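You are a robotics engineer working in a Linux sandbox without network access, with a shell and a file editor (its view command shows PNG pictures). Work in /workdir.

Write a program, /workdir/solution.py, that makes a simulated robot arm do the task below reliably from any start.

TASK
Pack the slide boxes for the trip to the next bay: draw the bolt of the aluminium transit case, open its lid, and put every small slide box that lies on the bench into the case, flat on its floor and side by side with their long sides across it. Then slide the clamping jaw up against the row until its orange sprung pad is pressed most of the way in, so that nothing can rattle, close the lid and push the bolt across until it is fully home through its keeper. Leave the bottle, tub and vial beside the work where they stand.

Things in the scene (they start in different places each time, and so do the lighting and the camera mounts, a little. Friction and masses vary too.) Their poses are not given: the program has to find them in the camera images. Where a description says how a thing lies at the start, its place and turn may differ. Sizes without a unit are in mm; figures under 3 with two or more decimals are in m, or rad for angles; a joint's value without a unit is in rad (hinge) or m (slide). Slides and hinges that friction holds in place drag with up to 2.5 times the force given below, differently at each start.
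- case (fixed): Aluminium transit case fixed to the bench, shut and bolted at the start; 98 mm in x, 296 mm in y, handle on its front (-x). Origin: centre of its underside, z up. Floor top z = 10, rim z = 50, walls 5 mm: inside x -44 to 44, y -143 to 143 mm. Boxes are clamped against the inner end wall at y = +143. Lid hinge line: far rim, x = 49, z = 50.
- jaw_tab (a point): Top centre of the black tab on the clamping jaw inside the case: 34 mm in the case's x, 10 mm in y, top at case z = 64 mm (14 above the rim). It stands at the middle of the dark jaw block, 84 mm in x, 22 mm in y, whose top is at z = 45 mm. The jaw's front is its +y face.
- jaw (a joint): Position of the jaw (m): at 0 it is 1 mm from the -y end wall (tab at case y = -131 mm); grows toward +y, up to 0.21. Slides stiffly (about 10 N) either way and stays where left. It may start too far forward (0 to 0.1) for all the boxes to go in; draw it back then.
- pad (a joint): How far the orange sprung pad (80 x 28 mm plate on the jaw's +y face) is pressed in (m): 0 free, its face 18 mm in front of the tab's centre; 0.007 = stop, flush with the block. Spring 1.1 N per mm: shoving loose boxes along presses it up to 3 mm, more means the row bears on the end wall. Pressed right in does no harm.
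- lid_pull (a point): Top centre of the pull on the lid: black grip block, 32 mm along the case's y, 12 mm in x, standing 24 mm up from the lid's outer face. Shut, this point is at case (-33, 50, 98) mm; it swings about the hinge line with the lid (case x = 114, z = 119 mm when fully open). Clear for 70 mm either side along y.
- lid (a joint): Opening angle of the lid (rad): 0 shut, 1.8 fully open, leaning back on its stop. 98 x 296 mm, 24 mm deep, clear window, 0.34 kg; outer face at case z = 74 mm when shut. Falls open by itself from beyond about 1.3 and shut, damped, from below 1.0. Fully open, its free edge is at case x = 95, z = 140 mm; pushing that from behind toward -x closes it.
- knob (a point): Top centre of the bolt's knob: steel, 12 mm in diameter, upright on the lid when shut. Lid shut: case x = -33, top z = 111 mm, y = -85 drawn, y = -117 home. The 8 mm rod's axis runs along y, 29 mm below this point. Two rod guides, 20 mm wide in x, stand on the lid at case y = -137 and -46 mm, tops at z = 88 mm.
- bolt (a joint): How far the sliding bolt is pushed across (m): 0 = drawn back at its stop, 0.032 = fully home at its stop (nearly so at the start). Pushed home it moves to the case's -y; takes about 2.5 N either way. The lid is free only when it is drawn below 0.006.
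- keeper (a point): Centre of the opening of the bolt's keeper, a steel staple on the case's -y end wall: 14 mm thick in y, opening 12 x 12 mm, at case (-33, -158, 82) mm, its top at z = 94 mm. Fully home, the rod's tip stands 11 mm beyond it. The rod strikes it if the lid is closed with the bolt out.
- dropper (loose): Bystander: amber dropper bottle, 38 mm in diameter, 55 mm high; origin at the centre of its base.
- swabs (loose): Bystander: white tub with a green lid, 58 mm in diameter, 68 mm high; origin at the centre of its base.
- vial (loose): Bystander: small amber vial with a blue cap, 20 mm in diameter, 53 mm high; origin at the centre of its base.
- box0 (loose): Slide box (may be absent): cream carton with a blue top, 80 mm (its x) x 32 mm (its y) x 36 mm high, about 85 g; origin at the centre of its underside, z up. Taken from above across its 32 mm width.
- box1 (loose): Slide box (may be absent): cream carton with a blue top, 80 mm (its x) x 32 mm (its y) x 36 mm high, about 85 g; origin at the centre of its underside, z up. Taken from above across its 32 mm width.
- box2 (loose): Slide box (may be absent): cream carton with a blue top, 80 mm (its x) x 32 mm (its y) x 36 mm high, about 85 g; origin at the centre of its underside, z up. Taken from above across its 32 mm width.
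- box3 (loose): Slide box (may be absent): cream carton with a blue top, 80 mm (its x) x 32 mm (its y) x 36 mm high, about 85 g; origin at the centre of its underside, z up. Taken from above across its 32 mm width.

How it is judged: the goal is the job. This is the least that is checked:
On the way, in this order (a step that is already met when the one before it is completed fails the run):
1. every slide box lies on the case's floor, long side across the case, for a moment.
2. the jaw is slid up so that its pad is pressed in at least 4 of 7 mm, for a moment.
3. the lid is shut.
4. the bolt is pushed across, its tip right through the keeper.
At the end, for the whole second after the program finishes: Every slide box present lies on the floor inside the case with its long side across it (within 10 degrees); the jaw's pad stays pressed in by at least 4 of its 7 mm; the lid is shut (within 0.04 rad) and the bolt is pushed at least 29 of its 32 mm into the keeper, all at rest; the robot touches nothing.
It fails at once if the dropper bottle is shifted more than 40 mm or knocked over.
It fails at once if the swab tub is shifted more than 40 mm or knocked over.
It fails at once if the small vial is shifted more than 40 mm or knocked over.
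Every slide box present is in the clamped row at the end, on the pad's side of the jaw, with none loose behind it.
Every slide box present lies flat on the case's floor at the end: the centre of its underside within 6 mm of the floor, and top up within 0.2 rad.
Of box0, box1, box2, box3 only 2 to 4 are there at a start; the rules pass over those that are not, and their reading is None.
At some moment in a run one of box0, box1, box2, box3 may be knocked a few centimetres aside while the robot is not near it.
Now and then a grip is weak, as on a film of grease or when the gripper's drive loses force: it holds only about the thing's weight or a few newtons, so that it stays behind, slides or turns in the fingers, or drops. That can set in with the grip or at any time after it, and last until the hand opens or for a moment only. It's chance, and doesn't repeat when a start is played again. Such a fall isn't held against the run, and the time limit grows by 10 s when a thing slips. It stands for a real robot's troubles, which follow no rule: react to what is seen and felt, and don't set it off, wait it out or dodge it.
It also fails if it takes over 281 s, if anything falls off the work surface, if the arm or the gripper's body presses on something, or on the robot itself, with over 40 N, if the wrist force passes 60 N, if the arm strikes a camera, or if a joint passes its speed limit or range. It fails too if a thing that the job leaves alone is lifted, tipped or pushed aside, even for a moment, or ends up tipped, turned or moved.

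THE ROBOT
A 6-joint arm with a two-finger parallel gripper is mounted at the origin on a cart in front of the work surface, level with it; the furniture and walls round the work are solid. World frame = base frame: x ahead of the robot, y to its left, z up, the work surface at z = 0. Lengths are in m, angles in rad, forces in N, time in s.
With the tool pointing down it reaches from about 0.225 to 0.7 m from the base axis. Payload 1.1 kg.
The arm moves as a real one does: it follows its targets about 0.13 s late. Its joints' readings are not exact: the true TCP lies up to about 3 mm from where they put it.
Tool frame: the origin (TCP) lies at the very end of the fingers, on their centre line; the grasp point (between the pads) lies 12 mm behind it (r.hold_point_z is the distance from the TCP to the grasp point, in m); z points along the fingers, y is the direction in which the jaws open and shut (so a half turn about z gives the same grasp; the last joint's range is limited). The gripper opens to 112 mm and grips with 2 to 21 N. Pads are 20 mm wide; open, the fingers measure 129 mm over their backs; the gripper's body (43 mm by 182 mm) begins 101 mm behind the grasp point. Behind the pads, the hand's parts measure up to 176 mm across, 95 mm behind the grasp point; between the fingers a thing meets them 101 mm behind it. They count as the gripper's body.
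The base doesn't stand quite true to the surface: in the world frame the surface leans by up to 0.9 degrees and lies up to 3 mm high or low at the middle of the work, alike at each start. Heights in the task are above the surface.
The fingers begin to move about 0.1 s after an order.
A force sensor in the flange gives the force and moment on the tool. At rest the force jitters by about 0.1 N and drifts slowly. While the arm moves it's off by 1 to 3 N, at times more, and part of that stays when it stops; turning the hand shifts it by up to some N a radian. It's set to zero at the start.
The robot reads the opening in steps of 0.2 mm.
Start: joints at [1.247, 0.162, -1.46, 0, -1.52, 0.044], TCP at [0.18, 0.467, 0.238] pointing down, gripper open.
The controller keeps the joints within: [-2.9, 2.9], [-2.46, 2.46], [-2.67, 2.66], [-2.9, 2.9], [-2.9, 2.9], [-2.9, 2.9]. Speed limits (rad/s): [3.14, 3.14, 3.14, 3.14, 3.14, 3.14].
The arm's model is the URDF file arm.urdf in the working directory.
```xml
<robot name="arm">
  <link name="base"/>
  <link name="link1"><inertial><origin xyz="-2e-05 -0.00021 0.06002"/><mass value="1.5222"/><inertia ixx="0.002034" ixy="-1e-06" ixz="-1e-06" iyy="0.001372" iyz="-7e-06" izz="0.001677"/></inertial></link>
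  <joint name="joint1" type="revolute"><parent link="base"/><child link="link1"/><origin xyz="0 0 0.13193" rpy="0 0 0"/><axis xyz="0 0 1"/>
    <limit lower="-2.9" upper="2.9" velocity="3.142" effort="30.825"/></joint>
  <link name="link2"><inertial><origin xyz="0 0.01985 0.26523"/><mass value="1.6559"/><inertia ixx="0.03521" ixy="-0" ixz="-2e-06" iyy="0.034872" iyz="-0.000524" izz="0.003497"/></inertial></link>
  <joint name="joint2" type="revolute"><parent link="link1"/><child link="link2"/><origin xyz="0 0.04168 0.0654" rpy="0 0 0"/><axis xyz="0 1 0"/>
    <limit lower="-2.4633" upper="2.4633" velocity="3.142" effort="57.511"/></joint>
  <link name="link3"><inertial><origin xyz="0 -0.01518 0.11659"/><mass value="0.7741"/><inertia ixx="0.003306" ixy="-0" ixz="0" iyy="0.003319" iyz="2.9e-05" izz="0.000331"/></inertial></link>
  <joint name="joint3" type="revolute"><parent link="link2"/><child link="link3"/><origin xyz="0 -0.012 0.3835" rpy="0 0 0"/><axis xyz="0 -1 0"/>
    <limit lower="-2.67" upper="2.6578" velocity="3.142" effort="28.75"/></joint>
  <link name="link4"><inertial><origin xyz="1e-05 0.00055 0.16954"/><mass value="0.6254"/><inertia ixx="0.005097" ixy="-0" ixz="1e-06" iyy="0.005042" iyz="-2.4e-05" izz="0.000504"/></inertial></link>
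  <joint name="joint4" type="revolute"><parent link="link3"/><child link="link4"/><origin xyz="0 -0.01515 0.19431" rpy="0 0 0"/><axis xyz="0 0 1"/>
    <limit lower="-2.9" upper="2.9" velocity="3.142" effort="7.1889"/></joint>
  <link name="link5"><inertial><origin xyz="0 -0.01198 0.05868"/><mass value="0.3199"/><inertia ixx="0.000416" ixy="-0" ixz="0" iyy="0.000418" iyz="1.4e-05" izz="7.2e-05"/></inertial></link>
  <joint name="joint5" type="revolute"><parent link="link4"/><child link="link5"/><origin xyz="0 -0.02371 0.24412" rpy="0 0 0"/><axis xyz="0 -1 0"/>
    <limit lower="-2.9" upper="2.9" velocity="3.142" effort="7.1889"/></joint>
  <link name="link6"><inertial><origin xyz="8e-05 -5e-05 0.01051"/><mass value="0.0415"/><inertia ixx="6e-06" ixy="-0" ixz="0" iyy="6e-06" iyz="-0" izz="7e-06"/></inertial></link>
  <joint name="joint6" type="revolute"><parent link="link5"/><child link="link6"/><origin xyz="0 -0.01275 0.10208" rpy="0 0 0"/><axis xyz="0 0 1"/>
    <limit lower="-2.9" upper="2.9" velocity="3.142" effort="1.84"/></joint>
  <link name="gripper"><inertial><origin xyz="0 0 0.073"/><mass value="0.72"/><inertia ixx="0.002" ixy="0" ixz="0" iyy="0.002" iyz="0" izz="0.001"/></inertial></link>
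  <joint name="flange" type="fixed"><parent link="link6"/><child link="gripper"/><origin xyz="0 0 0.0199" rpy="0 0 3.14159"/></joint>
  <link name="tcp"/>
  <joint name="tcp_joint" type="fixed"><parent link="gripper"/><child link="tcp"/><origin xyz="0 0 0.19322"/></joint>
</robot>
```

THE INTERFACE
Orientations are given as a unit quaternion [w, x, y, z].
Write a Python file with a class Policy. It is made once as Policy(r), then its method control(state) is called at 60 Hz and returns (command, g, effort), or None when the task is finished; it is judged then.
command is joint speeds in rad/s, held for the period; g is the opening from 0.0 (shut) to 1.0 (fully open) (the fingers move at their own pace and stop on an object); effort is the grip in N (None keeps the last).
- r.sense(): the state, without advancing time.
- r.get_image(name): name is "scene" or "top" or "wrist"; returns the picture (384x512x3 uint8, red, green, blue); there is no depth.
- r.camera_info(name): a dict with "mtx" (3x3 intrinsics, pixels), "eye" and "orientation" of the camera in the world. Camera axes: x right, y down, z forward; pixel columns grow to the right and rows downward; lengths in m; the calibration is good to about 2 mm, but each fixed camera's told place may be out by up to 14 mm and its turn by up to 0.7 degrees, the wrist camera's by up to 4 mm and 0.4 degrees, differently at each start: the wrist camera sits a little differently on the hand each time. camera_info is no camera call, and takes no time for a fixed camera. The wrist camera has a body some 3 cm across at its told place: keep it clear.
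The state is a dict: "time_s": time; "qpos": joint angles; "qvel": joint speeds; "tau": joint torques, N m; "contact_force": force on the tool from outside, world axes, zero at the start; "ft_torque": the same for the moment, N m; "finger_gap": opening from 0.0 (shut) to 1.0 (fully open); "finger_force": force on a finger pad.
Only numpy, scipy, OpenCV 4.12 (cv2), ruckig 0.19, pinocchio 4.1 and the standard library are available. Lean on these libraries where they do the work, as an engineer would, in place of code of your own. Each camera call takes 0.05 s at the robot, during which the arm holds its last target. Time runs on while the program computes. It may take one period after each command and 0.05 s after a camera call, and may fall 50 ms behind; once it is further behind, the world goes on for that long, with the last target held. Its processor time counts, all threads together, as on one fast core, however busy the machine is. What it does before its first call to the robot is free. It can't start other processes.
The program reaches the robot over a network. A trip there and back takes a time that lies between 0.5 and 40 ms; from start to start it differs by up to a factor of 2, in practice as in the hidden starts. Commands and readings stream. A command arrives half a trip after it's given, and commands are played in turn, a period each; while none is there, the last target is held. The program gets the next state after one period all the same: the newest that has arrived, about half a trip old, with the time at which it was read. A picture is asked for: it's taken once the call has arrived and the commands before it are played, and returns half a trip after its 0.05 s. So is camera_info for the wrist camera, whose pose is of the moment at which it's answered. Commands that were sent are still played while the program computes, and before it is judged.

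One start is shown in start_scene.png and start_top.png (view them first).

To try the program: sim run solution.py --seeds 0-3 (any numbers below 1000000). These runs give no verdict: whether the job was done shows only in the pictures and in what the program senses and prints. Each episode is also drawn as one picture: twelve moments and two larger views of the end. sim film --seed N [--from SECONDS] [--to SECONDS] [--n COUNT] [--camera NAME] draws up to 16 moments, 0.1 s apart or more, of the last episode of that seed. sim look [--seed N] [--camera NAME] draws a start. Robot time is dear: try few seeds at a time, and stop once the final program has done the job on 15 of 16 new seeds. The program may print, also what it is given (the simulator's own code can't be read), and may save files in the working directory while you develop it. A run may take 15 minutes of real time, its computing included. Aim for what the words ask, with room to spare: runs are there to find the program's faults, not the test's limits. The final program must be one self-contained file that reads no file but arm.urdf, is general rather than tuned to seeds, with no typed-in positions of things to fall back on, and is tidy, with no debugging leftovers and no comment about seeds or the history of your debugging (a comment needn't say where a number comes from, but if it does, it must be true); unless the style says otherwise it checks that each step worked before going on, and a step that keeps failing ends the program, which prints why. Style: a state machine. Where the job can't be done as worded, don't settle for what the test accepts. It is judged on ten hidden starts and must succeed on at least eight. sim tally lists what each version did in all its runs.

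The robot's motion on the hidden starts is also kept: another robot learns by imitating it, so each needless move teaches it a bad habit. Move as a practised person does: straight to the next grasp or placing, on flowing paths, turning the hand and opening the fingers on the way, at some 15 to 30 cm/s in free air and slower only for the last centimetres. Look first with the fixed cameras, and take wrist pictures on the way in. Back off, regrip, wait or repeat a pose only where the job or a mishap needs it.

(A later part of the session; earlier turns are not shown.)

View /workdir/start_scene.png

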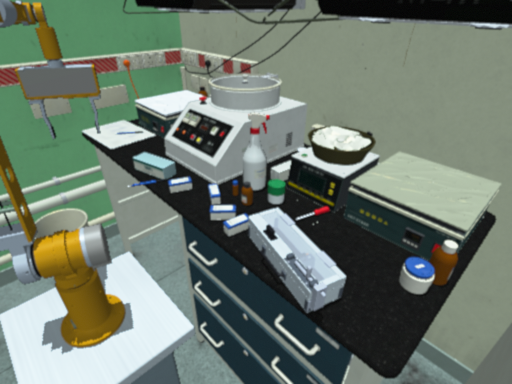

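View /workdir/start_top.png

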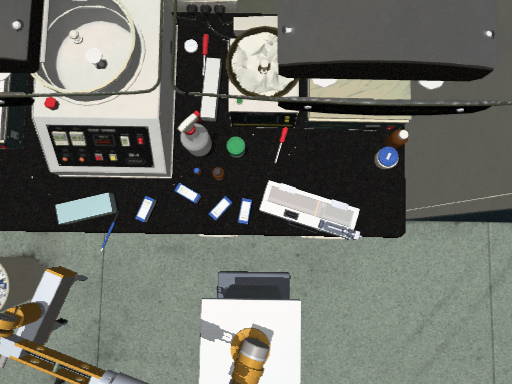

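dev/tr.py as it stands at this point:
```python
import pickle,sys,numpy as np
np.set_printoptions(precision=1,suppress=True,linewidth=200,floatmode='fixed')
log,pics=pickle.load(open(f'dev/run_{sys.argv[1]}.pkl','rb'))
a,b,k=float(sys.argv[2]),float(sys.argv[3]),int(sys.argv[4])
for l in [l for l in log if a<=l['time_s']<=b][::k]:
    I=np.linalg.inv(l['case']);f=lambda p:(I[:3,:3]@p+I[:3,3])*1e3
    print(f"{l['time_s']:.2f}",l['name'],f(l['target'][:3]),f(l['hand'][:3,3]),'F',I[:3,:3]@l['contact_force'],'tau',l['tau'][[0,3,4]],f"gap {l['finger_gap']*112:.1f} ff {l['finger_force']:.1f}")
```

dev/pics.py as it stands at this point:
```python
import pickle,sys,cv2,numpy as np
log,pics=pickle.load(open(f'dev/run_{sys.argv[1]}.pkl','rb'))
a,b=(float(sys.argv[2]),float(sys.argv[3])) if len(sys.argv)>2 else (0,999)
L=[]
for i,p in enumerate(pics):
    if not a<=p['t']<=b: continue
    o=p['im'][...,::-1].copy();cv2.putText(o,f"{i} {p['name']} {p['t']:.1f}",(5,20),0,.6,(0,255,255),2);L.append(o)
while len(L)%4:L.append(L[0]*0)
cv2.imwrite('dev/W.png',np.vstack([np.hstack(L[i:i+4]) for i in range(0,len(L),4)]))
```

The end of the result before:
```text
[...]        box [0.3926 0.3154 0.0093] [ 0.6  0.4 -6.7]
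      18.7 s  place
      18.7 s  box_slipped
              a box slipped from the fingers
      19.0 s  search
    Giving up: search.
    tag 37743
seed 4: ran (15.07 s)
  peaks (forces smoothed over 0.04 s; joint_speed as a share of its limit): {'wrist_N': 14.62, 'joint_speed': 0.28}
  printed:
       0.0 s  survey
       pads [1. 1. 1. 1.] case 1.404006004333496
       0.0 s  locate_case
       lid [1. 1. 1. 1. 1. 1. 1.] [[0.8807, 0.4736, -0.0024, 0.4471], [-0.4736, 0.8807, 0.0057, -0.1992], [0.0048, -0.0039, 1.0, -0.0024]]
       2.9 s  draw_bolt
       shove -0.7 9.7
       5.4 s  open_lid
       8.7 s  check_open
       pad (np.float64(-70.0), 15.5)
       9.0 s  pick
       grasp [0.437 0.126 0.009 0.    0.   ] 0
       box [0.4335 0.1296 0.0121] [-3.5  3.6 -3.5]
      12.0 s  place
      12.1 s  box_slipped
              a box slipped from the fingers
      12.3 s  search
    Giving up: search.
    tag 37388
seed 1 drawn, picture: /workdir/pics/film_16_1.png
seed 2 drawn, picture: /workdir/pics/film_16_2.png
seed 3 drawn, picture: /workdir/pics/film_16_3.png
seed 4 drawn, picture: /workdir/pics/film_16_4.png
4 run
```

```bash
cd /workdir; python3 dev/tr.py 37743 17.6 19.6 3; echo; python3 dev/tr.py 37388 11.2 12.6 3; echo; python3 dev/tr.py 36307 13.4 14.4 3;  python3 dev/tr.py 36307 19.2 20.0 3; python3 dev/tr.py 36307 35.6 37.4 4; python3 dev/pics.py 37743 17 30; cp dev/W.png dev/A.png; python3 dev/pics.py 37388 10 30; python3 -c "
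import cv2,numpy as np;cv2.imwrite('dev/W.png',np.vstack([cv2.imread('dev/A.png'),cv2.imread('dev/W.png')]))"
```

View /workdir/dev/W.png

```text
17.60 pick [-224.6  485.4   58.9] [-223.1  486.4   80.8] F [ 0.4 -0.2  0.4] tau [-0.0 -0.2  0.1] gap 49.1 ff 0.0
17.65 pick [-224.6  485.4   53.4] [-222.8  485.6   73.2] F [ 1.0 -0.8 -0.3] tau [-0.1 -0.3  0.1] gap 46.4 ff 0.0
17.70 pick [-224.7  485.4   46.9] [-222.4  484.4   66.0] F [1.4 0.1 0.2] tau [ 0.2 -0.2  0.1] gap 45.4 ff 0.0
17.75 pick [-224.8  485.5   39.2] [-223.0  483.9   59.5] F [ 0.8 -0.6  0.2] tau [ 0.6 -0.2  0.1] gap 45.2 ff 0.0
17.80 pick [-224.8  485.5   31.2] [-223.7  484.0   52.8] F [ 0.6 -0.5  0.8] tau [ 0.5 -0.2  0.2] gap 45.2 ff 0.0
17.85 pick [-224.9  485.5   23.2] [-223.7  484.6   45.8] F [-0.3  0.1  0.6] tau [ 0.5 -0.2  0.1] gap 44.9 ff 0.0
17.90 pick [-225.0  485.5   15.9] [-223.6  484.8   38.2] F [ 0.1 -1.3 -0.0] tau [ 0.6 -0.2  0.1] gap 44.9 ff 0.0
17.95 pick [-225.0  485.5   10.7] [-223.3  484.6   30.5] F [ 0.2 -0.7 -0.1] tau [ 0.6 -0.2  0.1] gap 44.9 ff 0.0
18.00 pick [-225.1  485.5    8.3] [-223.1  484.3   23.0] F [ 1.6 -0.8 -0.1] tau [ 0.7 -0.2  0.1] gap 44.9 ff 0.0
18.05 pick [-225.1  485.6    7.8] [-223.8  484.2   16.8] F [ 0.4 -1.0 -0.7] tau [ 0.5 -0.2  0.1] gap 44.9 ff 0.0
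18.10 pick [-225.1  485.6    7.8] [-224.0  484.0   12.5] F [-0.1 -0.8 -0.4] tau [ 0.6 -0.1  0.1] gap 44.9 ff 0.0
18.15 pick [-225.1  485.6    7.8] [-224.1  483.8   10.1] F [ 1.3 -1.1  0.1] tau [ 0.9 -0.1  0.1] gap 44.0 ff 0.0
18.20 pick [-225.1  485.6    7.8] [-224.3  484.1    9.1] F [ 1.1 -1.0  0.1] tau [ 0.7 -0.1  0.1] gap 39.6 ff 0.0
18.25 pick [-225.1  485.6    7.8] [-224.4  484.8    8.7] F [ 0.7 -0.7  0.6] tau [ 0.6 -0.2  0.1] gap 33.5 ff 0.3
18.30 pick [-225.1  485.6    7.8] [-224.5  485.1    8.8] F [ 1.0 -1.0  0.6] tau [ 0.6 -0.1  0.2] gap 31.6 ff 13.9
18.35 pick [-225.1  485.6    8.1] [-224.5  485.1    8.8] F [ 1.0 -1.4  1.3] tau [ 0.8 -0.1  0.3] gap 31.6 ff 13.9
18.40 pick [-225.0  485.5    9.8] [-224.5  485.4    8.8] F [ 1.0 -1.5  0.9] tau [ 0.8 -0.1  0.3] gap 31.6 ff 13.9
18.45 pick [-225.0  485.5   14.3] [-224.5  485.5    8.8] F [ 1.3 -1.2  0.5] tau [ 0.9 -0.1 -0.0] gap 31.6 ff 13.9
18.50 pick [-224.9  485.5   21.8] [-224.7  485.6    8.7] F [ 1.1 -0.9 -0.5] tau [ 0.8 -0.1 -0.1] gap 31.6 ff 4.3
18.55 pick [-224.8  485.5   32.3] [-225.0  485.1   10.0] F [ 1.5  0.5 -1.7] tau [ 0.8 -0.2 -0.3] gap 31.6 ff 3.2
18.60 pick [-224.7  485.4   44.8] [-226.3  483.2   14.2] F [ 0.6  0.1 -2.1] tau [ 0.6 -0.2 -0.1] gap 31.6 ff 3.1
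18.65 pick [-224.6  485.4   58.0] [-227.1  481.8   21.9] F [ 0.2 -0.3 -1.8] tau [ 0.6 -0.2 -0.1] gap 31.6 ff 3.1
18.70 place [-224.5  485.4   70.4] [-227.1  481.6   32.1] F [-0.4 -0.2 -2.2] tau [ 0.6 -0.2 -0.1] gap 31.3 ff 3.0
18.75 box_slipped [-224.4  485.3   74.1] [-226.6  482.2   44.0] F [ 0.2 -0.6 -1.6] tau [ 0.7 -0.2 -0.1] gap 19.2 ff 0.0
18.80 box_slipped [-224.4  485.3   75.2] [-226.0  483.1   55.9] F [ 0.4 -0.8  0.4] tau [ 0.7 -0.2 -0.1] gap 7.3 ff 0.0
18.85 box_slipped [-224.3  485.3   78.7] [-225.2  484.4   64.4] F [ 0.3 -1.1  0.4] tau [ 0.6 -0.2 -0.1] gap 2.7 ff 0.0
18.90 box_slipped [-224.3  485.3   84.9] [-224.5  485.6   69.3] F [ 1.4  0.1 -0.8] tau [ 0.6 -0.2 -0.4] gap 1.0 ff 0.0
18.95 box_slipped [-224.2  485.2   92.5] [-225.0  484.8   73.5] F [ 0.7 -0.4 -1.0] tau [ 0.6 -0.2 -0.1] gap 0.5 ff 0.0
19.00 search [-224.1  485.2  100.3] [-225.5  483.6   78.5] F [ 0.6 -0.7 -1.3] tau [ 0.5 -0.2 -0.1] gap 0.5 ff 0.0
19.05 search [-224.1  485.2  107.9] [-225.9  482.7   85.1] F [ 0.1 -1.2 -0.8] tau [ 0.5 -0.3  0.0] gap 0.5 ff 0.0
19.10 search [-224.0  485.2  115.6] [-225.5  483.3   92.5] F [ 0.5 -0.8 -1.1] tau [ 0.5 -0.3 -0.1] gap 0.5 ff 0.0
19.15 search [-223.9  485.2  123.9] [-225.0  484.0  100.2] F [ 0.9 -0.5 -1.4] tau [ 0.5 -0.3 -0.1] gap 0.5 ff 0.0
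19.20 search [-223.8  485.1  133.8] [-224.7  484.6  107.9] F [ 1.1 -0.7 -1.3] tau [ 0.5 -0.3 -0.2] gap 0.5 ff 0.0
19.25 search [-223.7  485.1  144.5] [-224.4  485.0  115.9] F [ 1.0 -1.0 -0.5] tau [ 0.5 -0.3 -0.1] gap 0.5 ff 0.0
19.30 search [-223.6  485.1  154.5] [-224.2  485.1  124.8] F [ 1.0 -0.3 -1.1] tau [ 0.5 -0.3 -0.1] gap 0.5 ff 0.0
19.35 search [-223.5  485.0  162.5] [-224.1  485.1  134.6] F [ 0.4 -1.4 -0.8] tau [ 0.5 -0.3 -0.1] gap 0.5 ff 0.0
19.40 search [-223.5  485.0  167.5] [-224.0  485.0  144.5] F [ 1.3 -1.3 -0.9] tau [ 0.5 -0.3 -0.1] gap 0.5 ff 0.0
19.45 search [-223.5  485.0  169.6] [-224.0  485.0  153.4] F [ 0.4 -0.8 -0.3] tau [ 0.5 -0.3 -0.1] gap 0.5 ff 0.0
19.50 search [-223.5  485.0  170.0] [-223.9  485.0  160.4] F [ 1.1 -1.1 -0.5] tau [ 0.5 -0.3 -0.1] gap 0.5 ff 0.0
19.55 search [-223.5  485.0  170.0] [-223.8  485.0  165.0] F [ 1.3 -0.4 -0.2] tau [ 0.4 -0.3 -0.1] gap 0.5 ff 0.0
19.60 search [-223.5  485.0  170.0] [-223.9  484.9  167.5] F [ 0.7 -0.9 -0.4] tau [ 0.4 -0.3 -0.1] gap 0.5 ff 0.0

11.21 pick [-167.6  283.0   19.8] [-166.6  281.4   41.9] F [-1.7  2.6  0.7] tau [ 0.7 -0.2  0.1] gap 44.9 ff 0.0
11.26 pick [-167.6  283.1   13.7] [-166.6  281.7   34.4] F [-1.8  3.1  0.7] tau [ 0.6 -0.2  0.1] gap 44.9 ff 0.0
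11.31 pick [-167.6  283.1   10.5] [-166.6  281.9   26.8] F [-1.6  2.8  0.0] tau [ 0.7 -0.2  0.1] gap 44.9 ff 0.0
11.36 pick [-167.6  283.1    9.5] [-166.7  281.9   20.1] F [-2.0  2.6 -0.2] tau [ 0.7 -0.2  0.1] gap 44.9 ff 0.0
11.41 pick [-167.6  283.1    9.5] [-166.8  281.9   15.2] F [-1.8  3.1 -0.5] tau [ 0.7 -0.2  0.1] gap 44.9 ff 0.0
11.46 pick [-167.6  283.1    9.5] [-167.1  281.9   12.3] F [-1.4  3.0  0.1] tau [ 0.7 -0.1  0.1] gap 44.9 ff 0.0
11.51 pick [-167.6  283.1    9.5] [-167.2  282.0   10.9] F [-1.4  3.1  0.1] tau [ 0.7 -0.1  0.1] gap 41.3 ff 0.0
11.56 pick [-167.6  283.1    9.5] [-167.2  282.3   10.3] F [-1.7  2.7  0.3] tau [ 0.7 -0.1  0.1] gap 35.7 ff 0.0
11.61 pick [-167.6  283.1    9.5] [-167.2  282.7   10.2] F [-2.0  3.1  0.2] tau [ 0.7 -0.2  0.1] gap 31.6 ff 13.9
11.66 pick [-167.6  283.1    9.5] [-167.2  282.7   10.2] F [-1.3  2.9  0.9] tau [ 0.9 -0.1  0.1] gap 31.6 ff 13.9
11.71 pick [-167.6  283.1   10.6] [-167.3  282.8   10.2] F [-1.0  2.8  0.7] tau [ 0.8 -0.1  0.1] gap 31.6 ff 13.9
11.76 pick [-167.6  283.1   14.1] [-167.3  282.8   10.2] F [-1.4  2.6  0.9] tau [ 0.8 -0.1  0.0] gap 31.6 ff 13.9
11.81 pick [-167.6  283.0   20.6] [-167.5  282.9   10.1] F [-1.1  3.0  0.7] tau [ 0.6 -0.1 -0.1] gap 31.6 ff 6.3
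11.86 pick [-167.5  283.0   30.1] [-167.9  282.6   11.0] F [-1.1  3.1 -0.6] tau [ 0.7 -0.1 -0.3] gap 31.6 ff 4.0
11.91 pick [-167.5  283.0   42.1] [-169.5  280.9   14.3] F [-1.8  2.5 -1.3] tau [ 0.7 -0.1 -0.1] gap 31.6 ff 3.8
11.96 pick [-167.4  282.9   55.1] [-170.8  279.5   21.0] F [-1.5  2.7 -0.8] tau [ 0.7 -0.1 -0.1] gap 31.6 ff 3.7
12.01 pick [-167.3  282.9   67.7] [-171.0  279.2   30.4] F [-1.2  2.3 -1.0] tau [ 0.7 -0.1 -0.1] gap 31.6 ff 3.7
12.06 box_slipped [-167.3  282.8   75.1] [-170.5  279.8   41.7] F [-2.0  2.4 -0.8] tau [ 0.7 -0.2 -0.1] gap 22.6 ff 0.0
12.11 box_slipped [-167.2  282.8   75.7] [-169.5  280.7   53.7] F [-1.5  2.6  0.1] tau [ 0.6 -0.2 -0.1] gap 9.7 ff 0.0
12.16 box_slipped [-167.2  282.8   78.2] [-168.4  281.9   63.3] F [-1.9  3.0  1.4] tau [ 0.6 -0.2 -0.1] gap 3.4 ff 0.0
12.21 box_slipped [-167.2  282.7   83.6] [-167.5  282.9   69.0] F [-1.4  3.3 -0.0] tau [ 0.6 -0.2 -0.3] gap 1.2 ff 0.0
12.26 box_slipped [-167.2  282.7   90.8] [-168.1  282.2   73.2] F [-1.7  3.7 -0.5] tau [ 0.6 -0.2 -0.1] gap 0.5 ff 0.0
12.31 search [-167.1  282.7   98.6] [-168.7  281.4   77.8] F [-1.7  2.5 -0.9] tau [ 0.5 -0.2 -0.1] gap 0.5 ff 0.0
12.36 search [-167.1  282.7  106.8] [-169.1  281.0   83.9] F [-1.3  2.9 -0.4] tau [ 0.5 -0.2 -0.1] gap 0.5 ff 0.0
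12.41 search [-167.1  282.6  115.1] [-169.1  280.8   91.0] F [-1.5  2.6 -0.7] tau [ 0.5 -0.2 -0.1] gap 0.5 ff 0.0
12.46 search [-167.0  282.6  123.9] [-168.9  281.0   98.7] F [-1.3  2.8 -0.7] tau [ 0.5 -0.2 -0.1] gap 0.5 ff 0.0
12.51 search [-167.0  282.6  133.8] [-168.5  281.4  106.7] F [-1.1  2.6 -0.4] tau [ 0.5 -0.2 -0.1] gap 0.5 ff 0.0
12.56 search [-166.9  282.5  144.5] [-168.1  281.8  115.2] F [-1.7  2.6 -1.0] tau [ 0.5 -0.2 -0.1] gap 0.5 ff 0.0

13.41 place [ -0.4 112.0  41.9] [ -0.2 112.4  55.1] F [-1.6 -1.8 -0.8] tau [-0.4 -0.6  0.1] gap 31.6 ff 13.9
13.46 place [ -0.4 112.0  37.4] [ -0.2 112.3  50.5] F [-1.4 -1.9 -0.1] tau [-0.4 -0.6  0.1] gap 31.6 ff 13.9
13.51 place [ -0.4 112.0  32.9] [ -0.2 112.2  46.0] F [-1.6 -1.3 -0.2] tau [-0.4 -0.6  0.1] gap 31.6 ff 13.9
13.56 place [ -0.4 112.0  28.5] [ -0.2 112.2  41.5] F [-1.6 -1.5 -0.4] tau [-0.4 -0.6  0.1] gap 31.6 ff 13.9
13.61 place [ -0.4 112.0  25.0] [ -0.2 112.1  37.0] F [-1.4 -2.1 -0.5] tau [-0.4 -0.6  0.1] gap 31.6 ff 13.9
13.66 place [ -0.4 112.0  23.7] [ -0.3 112.1  32.6] F [-1.2 -1.4 -0.5] tau [-0.4 -0.6  0.1] gap 31.6 ff 13.9
13.71 place [ -0.4 112.0  23.6] [ -0.5 111.9  28.8] F [-1.7 -2.0 -1.0] tau [-0.4 -0.6  0.1] gap 31.6 ff 13.9
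13.76 place [ -0.4 112.0  23.6] [ -0.8 111.9  26.2] F [-1.3 -1.8 -1.2] tau [-0.4 -0.6  0.1] gap 31.6 ff 13.9
13.81 place [ -0.4 112.0  23.6] [ -0.8 111.8  24.9] F [-1.6 -1.6 -0.5] tau [-0.4 -0.6  0.1] gap 31.6 ff 13.9
13.86 place [ -0.4 112.0  23.6] [ -0.7 111.9  24.4] F [-1.2 -1.8 -0.1] tau [-0.4 -0.5  0.1] gap 32.5 ff 0.0
13.97 place [ -0.4 112.0  23.8] [  0.2 112.1  24.5] F [-1.4 -1.6  0.1] tau [-0.4 -0.5  0.1] gap 37.2 ff 0.0
14.03 place [ -0.4 112.1  25.6] [  0.2 112.1  24.4] F [-1.6 -1.5  0.1] tau [-0.4 -0.5  0.1] gap 37.4 ff 0.0
14.07 place [ -0.4 112.1  30.1] [  0.0 112.0  24.5] F [-1.4 -1.6  0.3] tau [-0.4 -0.5 -0.1] gap 37.4 ff 0.0
14.12 place [ -0.4 112.1  37.6] [ -0.6 111.8  24.5] F [-0.8 -1.4 -0.3] tau [-0.4 -0.5 -0.3] gap 37.4 ff 0.0
14.18 place [ -0.3 112.1  47.9] [ -2.8 111.2  25.6] F [-1.1 -1.4 -0.9] tau [-0.4 -0.5 -0.1] gap 37.4 ff 0.0
14.22 place [ -0.3 112.2  60.0] [ -4.9 110.5  30.1] F [-1.8 -1.9 -1.6] tau [-0.4 -0.5 -0.1] gap 37.4 ff 0.0
14.28 pick [ -0.3 112.2  72.3] [ -5.4 110.4  38.0] F [-2.0 -1.9 -1.6] tau [-0.4 -0.4 -0.1] gap 37.4 ff 0.0
14.32 pick [ -0.5 112.8  83.3] [ -4.3 110.7  48.1] F [-1.4 -1.1 -1.4] tau [-0.3 -0.4 -0.1] gap 37.4 ff 0.0
14.38 pick [ -1.8 115.0  91.7] [ -2.7 111.3  59.4] F [-0.9 -1.8 -0.8] tau [ 0.2 -0.4 -0.1] gap 37.4 ff 0.0
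19.20 place [ 1.1 65.1 29.9] [ 1.3 65.3 42.9] F [-1.8 -2.0 -0.4] tau [-0.5 -0.6  0.1] gap 31.6 ff 14.0
19.25 place [ 1.1 65.1 25.4] [ 1.2 65.3 38.4] F [-1.6 -1.9 -0.3] tau [-0.4 -0.6  0.1] gap 31.6 ff 14.0
19.30 place [ 1.1 65.1 22.0] [ 1.2 65.2 33.9] F [-1.3 -1.6 -0.4] tau [-0.4 -0.6  0.1] gap 31.6 ff 14.0
19.35 place [ 1.1 65.1 20.7] [ 1.2 65.2 29.5] F [-1.5 -2.0 -0.7] tau [-0.4 -0.6  0.1] gap 31.6 ff 14.0
19.40 place [ 1.1 65.1 20.6] [ 0.9 65.1 25.7] F [-1.5 -1.7 -1.0] tau [-0.4 -0.6  0.1] gap 31.6 ff 14.0
19.45 place [ 1.1 65.1 20.6] [ 0.7 65.0 23.1] F [-1.5 -1.4 -1.1] tau [-0.4 -0.6  0.1] gap 31.6 ff 14.0
19.50 place [ 1.1 65.1 20.6] [ 0.7 65.0 21.8] F [-1.4 -1.5 -1.0] tau [-0.4 -0.6  0.1] gap 31.6 ff 14.0
19.55 place [ 1.1 65.1 20.6] [ 0.9 65.0 21.4] F [-1.8 -1.6  0.0] tau [-0.4 -0.5  0.1] gap 32.5 ff 0.0
19.66 place [ 1.1 65.1 20.8] [ 1.6 65.1 21.4] F [-1.7 -1.6  0.4] tau [-0.4 -0.5  0.1] gap 36.9 ff 0.0
19.71 place [ 1.1 65.1 22.6] [ 1.7 65.1 21.4] F [-1.7 -1.8  0.4] tau [-0.4 -0.5  0.1] gap 37.4 ff 0.0
19.76 place [ 1.1 65.2 27.1] [ 1.6 65.1 21.4] F [-1.7 -1.8  0.7] tau [-0.4 -0.5 -0.2] gap 37.4 ff 0.0
19.81 place [ 1.2 65.2 34.6] [ 0.8 64.9 21.5] F [-1.4 -1.4 -0.1] tau [-0.4 -0.5 -0.2] gap 37.4 ff 0.0
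19.86 place [ 1.2 65.2 45.0] [-1.3 64.5 22.7] F [-1.7 -2.0 -1.5] tau [-0.4 -0.4 -0.1] gap 37.4 ff 0.0
19.91 place [ 1.2 65.3 57.2] [-3.2 64.1 27.2] F [-2.0 -1.8 -2.0] tau [-0.4 -0.4 -0.1] gap 37.4 ff 0.0
19.96 pick [ 1.3 65.3 69.8] [-4.0 64.0 35.1] F [-2.1 -1.2 -1.9] tau [-0.4 -0.4 -0.1] gap 37.4 ff 0.0
35.61 clamp [  6.0 -14.3  57.0] [  6.1 -39.3  56.4] F [  1.1 -17.1  -2.3] tau [8.6 1.8 0.5] gap 0.5 ff 7.3
35.67 clamp [  6.0 -10.2  57.0] [  6.1 -33.2  56.4] F [  0.9 -15.8  -2.3] tau [8.3 1.6 0.6] gap 0.5 ff 7.2
35.74 clamp [ 6.0 -8.9 57.0] [  6.1 -27.6  56.5] F [  1.2 -15.6  -2.6] tau [7.9 1.5 0.6] gap 0.5 ff 7.0
35.81 clamp [ 6.0 -7.3 57.0] [  6.2 -23.5  56.5] F [  1.9 -15.6  -1.9] tau [7.8 1.4 0.6] gap 0.5 ff 6.8
35.88 clamp [ 6.0 -5.7 57.0] [  6.2 -20.8  56.5] F [  1.7 -15.2  -2.4] tau [7.8 1.4 0.7] gap 0.5 ff 6.7
35.94 clamp [ 6.0 -4.1 57.0] [  6.2 -18.8  56.5] F [  1.5 -15.4  -2.6] tau [7.8 1.4 0.7] gap 0.5 ff 6.7
36.01 clamp [ 6.0 -2.5 57.0] [  6.2 -17.0  56.5] F [  1.7 -15.2  -2.1] tau [7.8 1.4 0.8] gap 0.5 ff 6.6
36.08 clamp [ 6.0 -0.9 57.0] [  6.2 -15.3  56.5] F [  1.5 -15.3  -2.4] tau [7.8 1.4 0.8] gap 0.5 ff 6.6
36.14 clamp [ 6.0  0.7 57.0] [  6.2 -13.7  56.4] F [  1.4 -15.3  -2.6] tau [7.8 1.4 0.8] gap 0.5 ff 6.6
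36.21 clamp [ 6.0  2.3 57.0] [  6.2 -12.1  56.4] F [  2.3 -15.2  -3.1] tau [7.8 1.4 0.8] gap 0.5 ff 6.7
36.27 clamp [ 6.0  3.9 57.0] [  6.2 -10.9  56.4] F [  2.5 -16.5  -4.0] tau [8.6 1.5 0.8] gap 0.5 ff 7.3
36.34 clamp [ 6.0  5.5 57.0] [ 6.2 -9.9 56.4] F [  3.3 -17.7  -4.3] tau [9.1 1.6 0.8] gap 0.5 ff 7.8
36.41 clamp [ 6.0  7.1 57.0] [ 6.2 -9.0 56.5] F [  3.9 -18.9  -5.1] tau [9.7 1.8 0.7] gap 0.5 ff 8.3
36.48 clamp [ 6.0  8.7 57.0] [ 6.2 -8.1 56.5] F [  4.6 -19.9  -5.5] tau [10.2  1.9  0.7] gap 0.5 ff 8.7
36.54 clamp [ 6.0 10.3 57.0] [ 6.2 -7.3 56.5] F [  4.9 -20.9  -5.8] tau [10.7  2.0  0.7] gap 0.5 ff 9.2
36.61 clamp [ 6.0 11.9 57.0] [ 6.1 -6.4 56.5] F [  5.7 -21.6  -7.0] tau [11.2  2.1  0.7] gap 0.5 ff 9.6
36.67 clamp [ 6.0 13.5 57.0] [ 6.1 -5.8 56.5] F [  6.3 -23.8  -7.4] tau [12.5  2.4  0.6] gap 0.5 ff 10.5
36.74 clamp [ 6.0 15.1 57.0] [ 6.1 -5.8 56.5] F [  6.3 -26.2  -7.0] tau [13.7  2.7  0.7] gap 0.5 ff 11.9
36.81 clamp [ 6.0 15.9 57.0] [ 6.1 -5.8 56.5] F [  6.5 -27.9  -7.0] tau [14.8  3.0  0.8] gap 0.5 ff 12.9
36.88 clamp [ 6.0 13.9 57.0] [ 6.1 -5.7 56.5] F [  6.7 -29.2  -7.2] tau [15.3  3.1  0.9] gap 0.5 ff 13.4
36.94 clamp [ 6.0  7.7 57.0] [ 6.1 -5.8 56.5] F [  6.7 -28.9  -6.8] tau [11.7  3.4  0.9] gap 0.5 ff 13.2
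37.01 clamp [ 6.0 -0.7 57.0] [ 6.1 -5.9 56.5] F [  5.5 -23.1  -5.6] tau [8.5 3.4 1.0] gap 0.5 ff 10.6
37.08 clamp [ 6.0 -7.8 57.0] [ 6.2 -6.1 56.4] F [  2.1 -12.1  -1.1] tau [3.9 1.7 0.5] gap 0.5 ff 5.2
37.14 clamp [  6.0 -10.6  57.2] [ 5.9 -6.3 56.2] F [ 0.4 -2.9  0.8] tau [-0.2  0.2  0.2] gap 0.5 ff 0.8
37.21 clamp [  6.0 -11.2  60.1] [ 4.0 -8.2 54.7] F [-2.2 -1.6 -1.2] tau [-0.5 -0.2  0.6] gap 0.5 ff 0.0
37.27 clamp [  5.8 -12.3  68.1] [ 2.8 -9.9 55.0] F [-1.8 -0.9 -1.2] tau [-0.5 -0.2  0.5] gap 0.5 ff 0.0
37.34 clamp [  5.6 -14.0  80.9] [  1.6 -10.7  58.4] F [-2.5 -0.7 -1.2] tau [-0.6 -0.2  0.5] gap 0.5 ff 0.0
```

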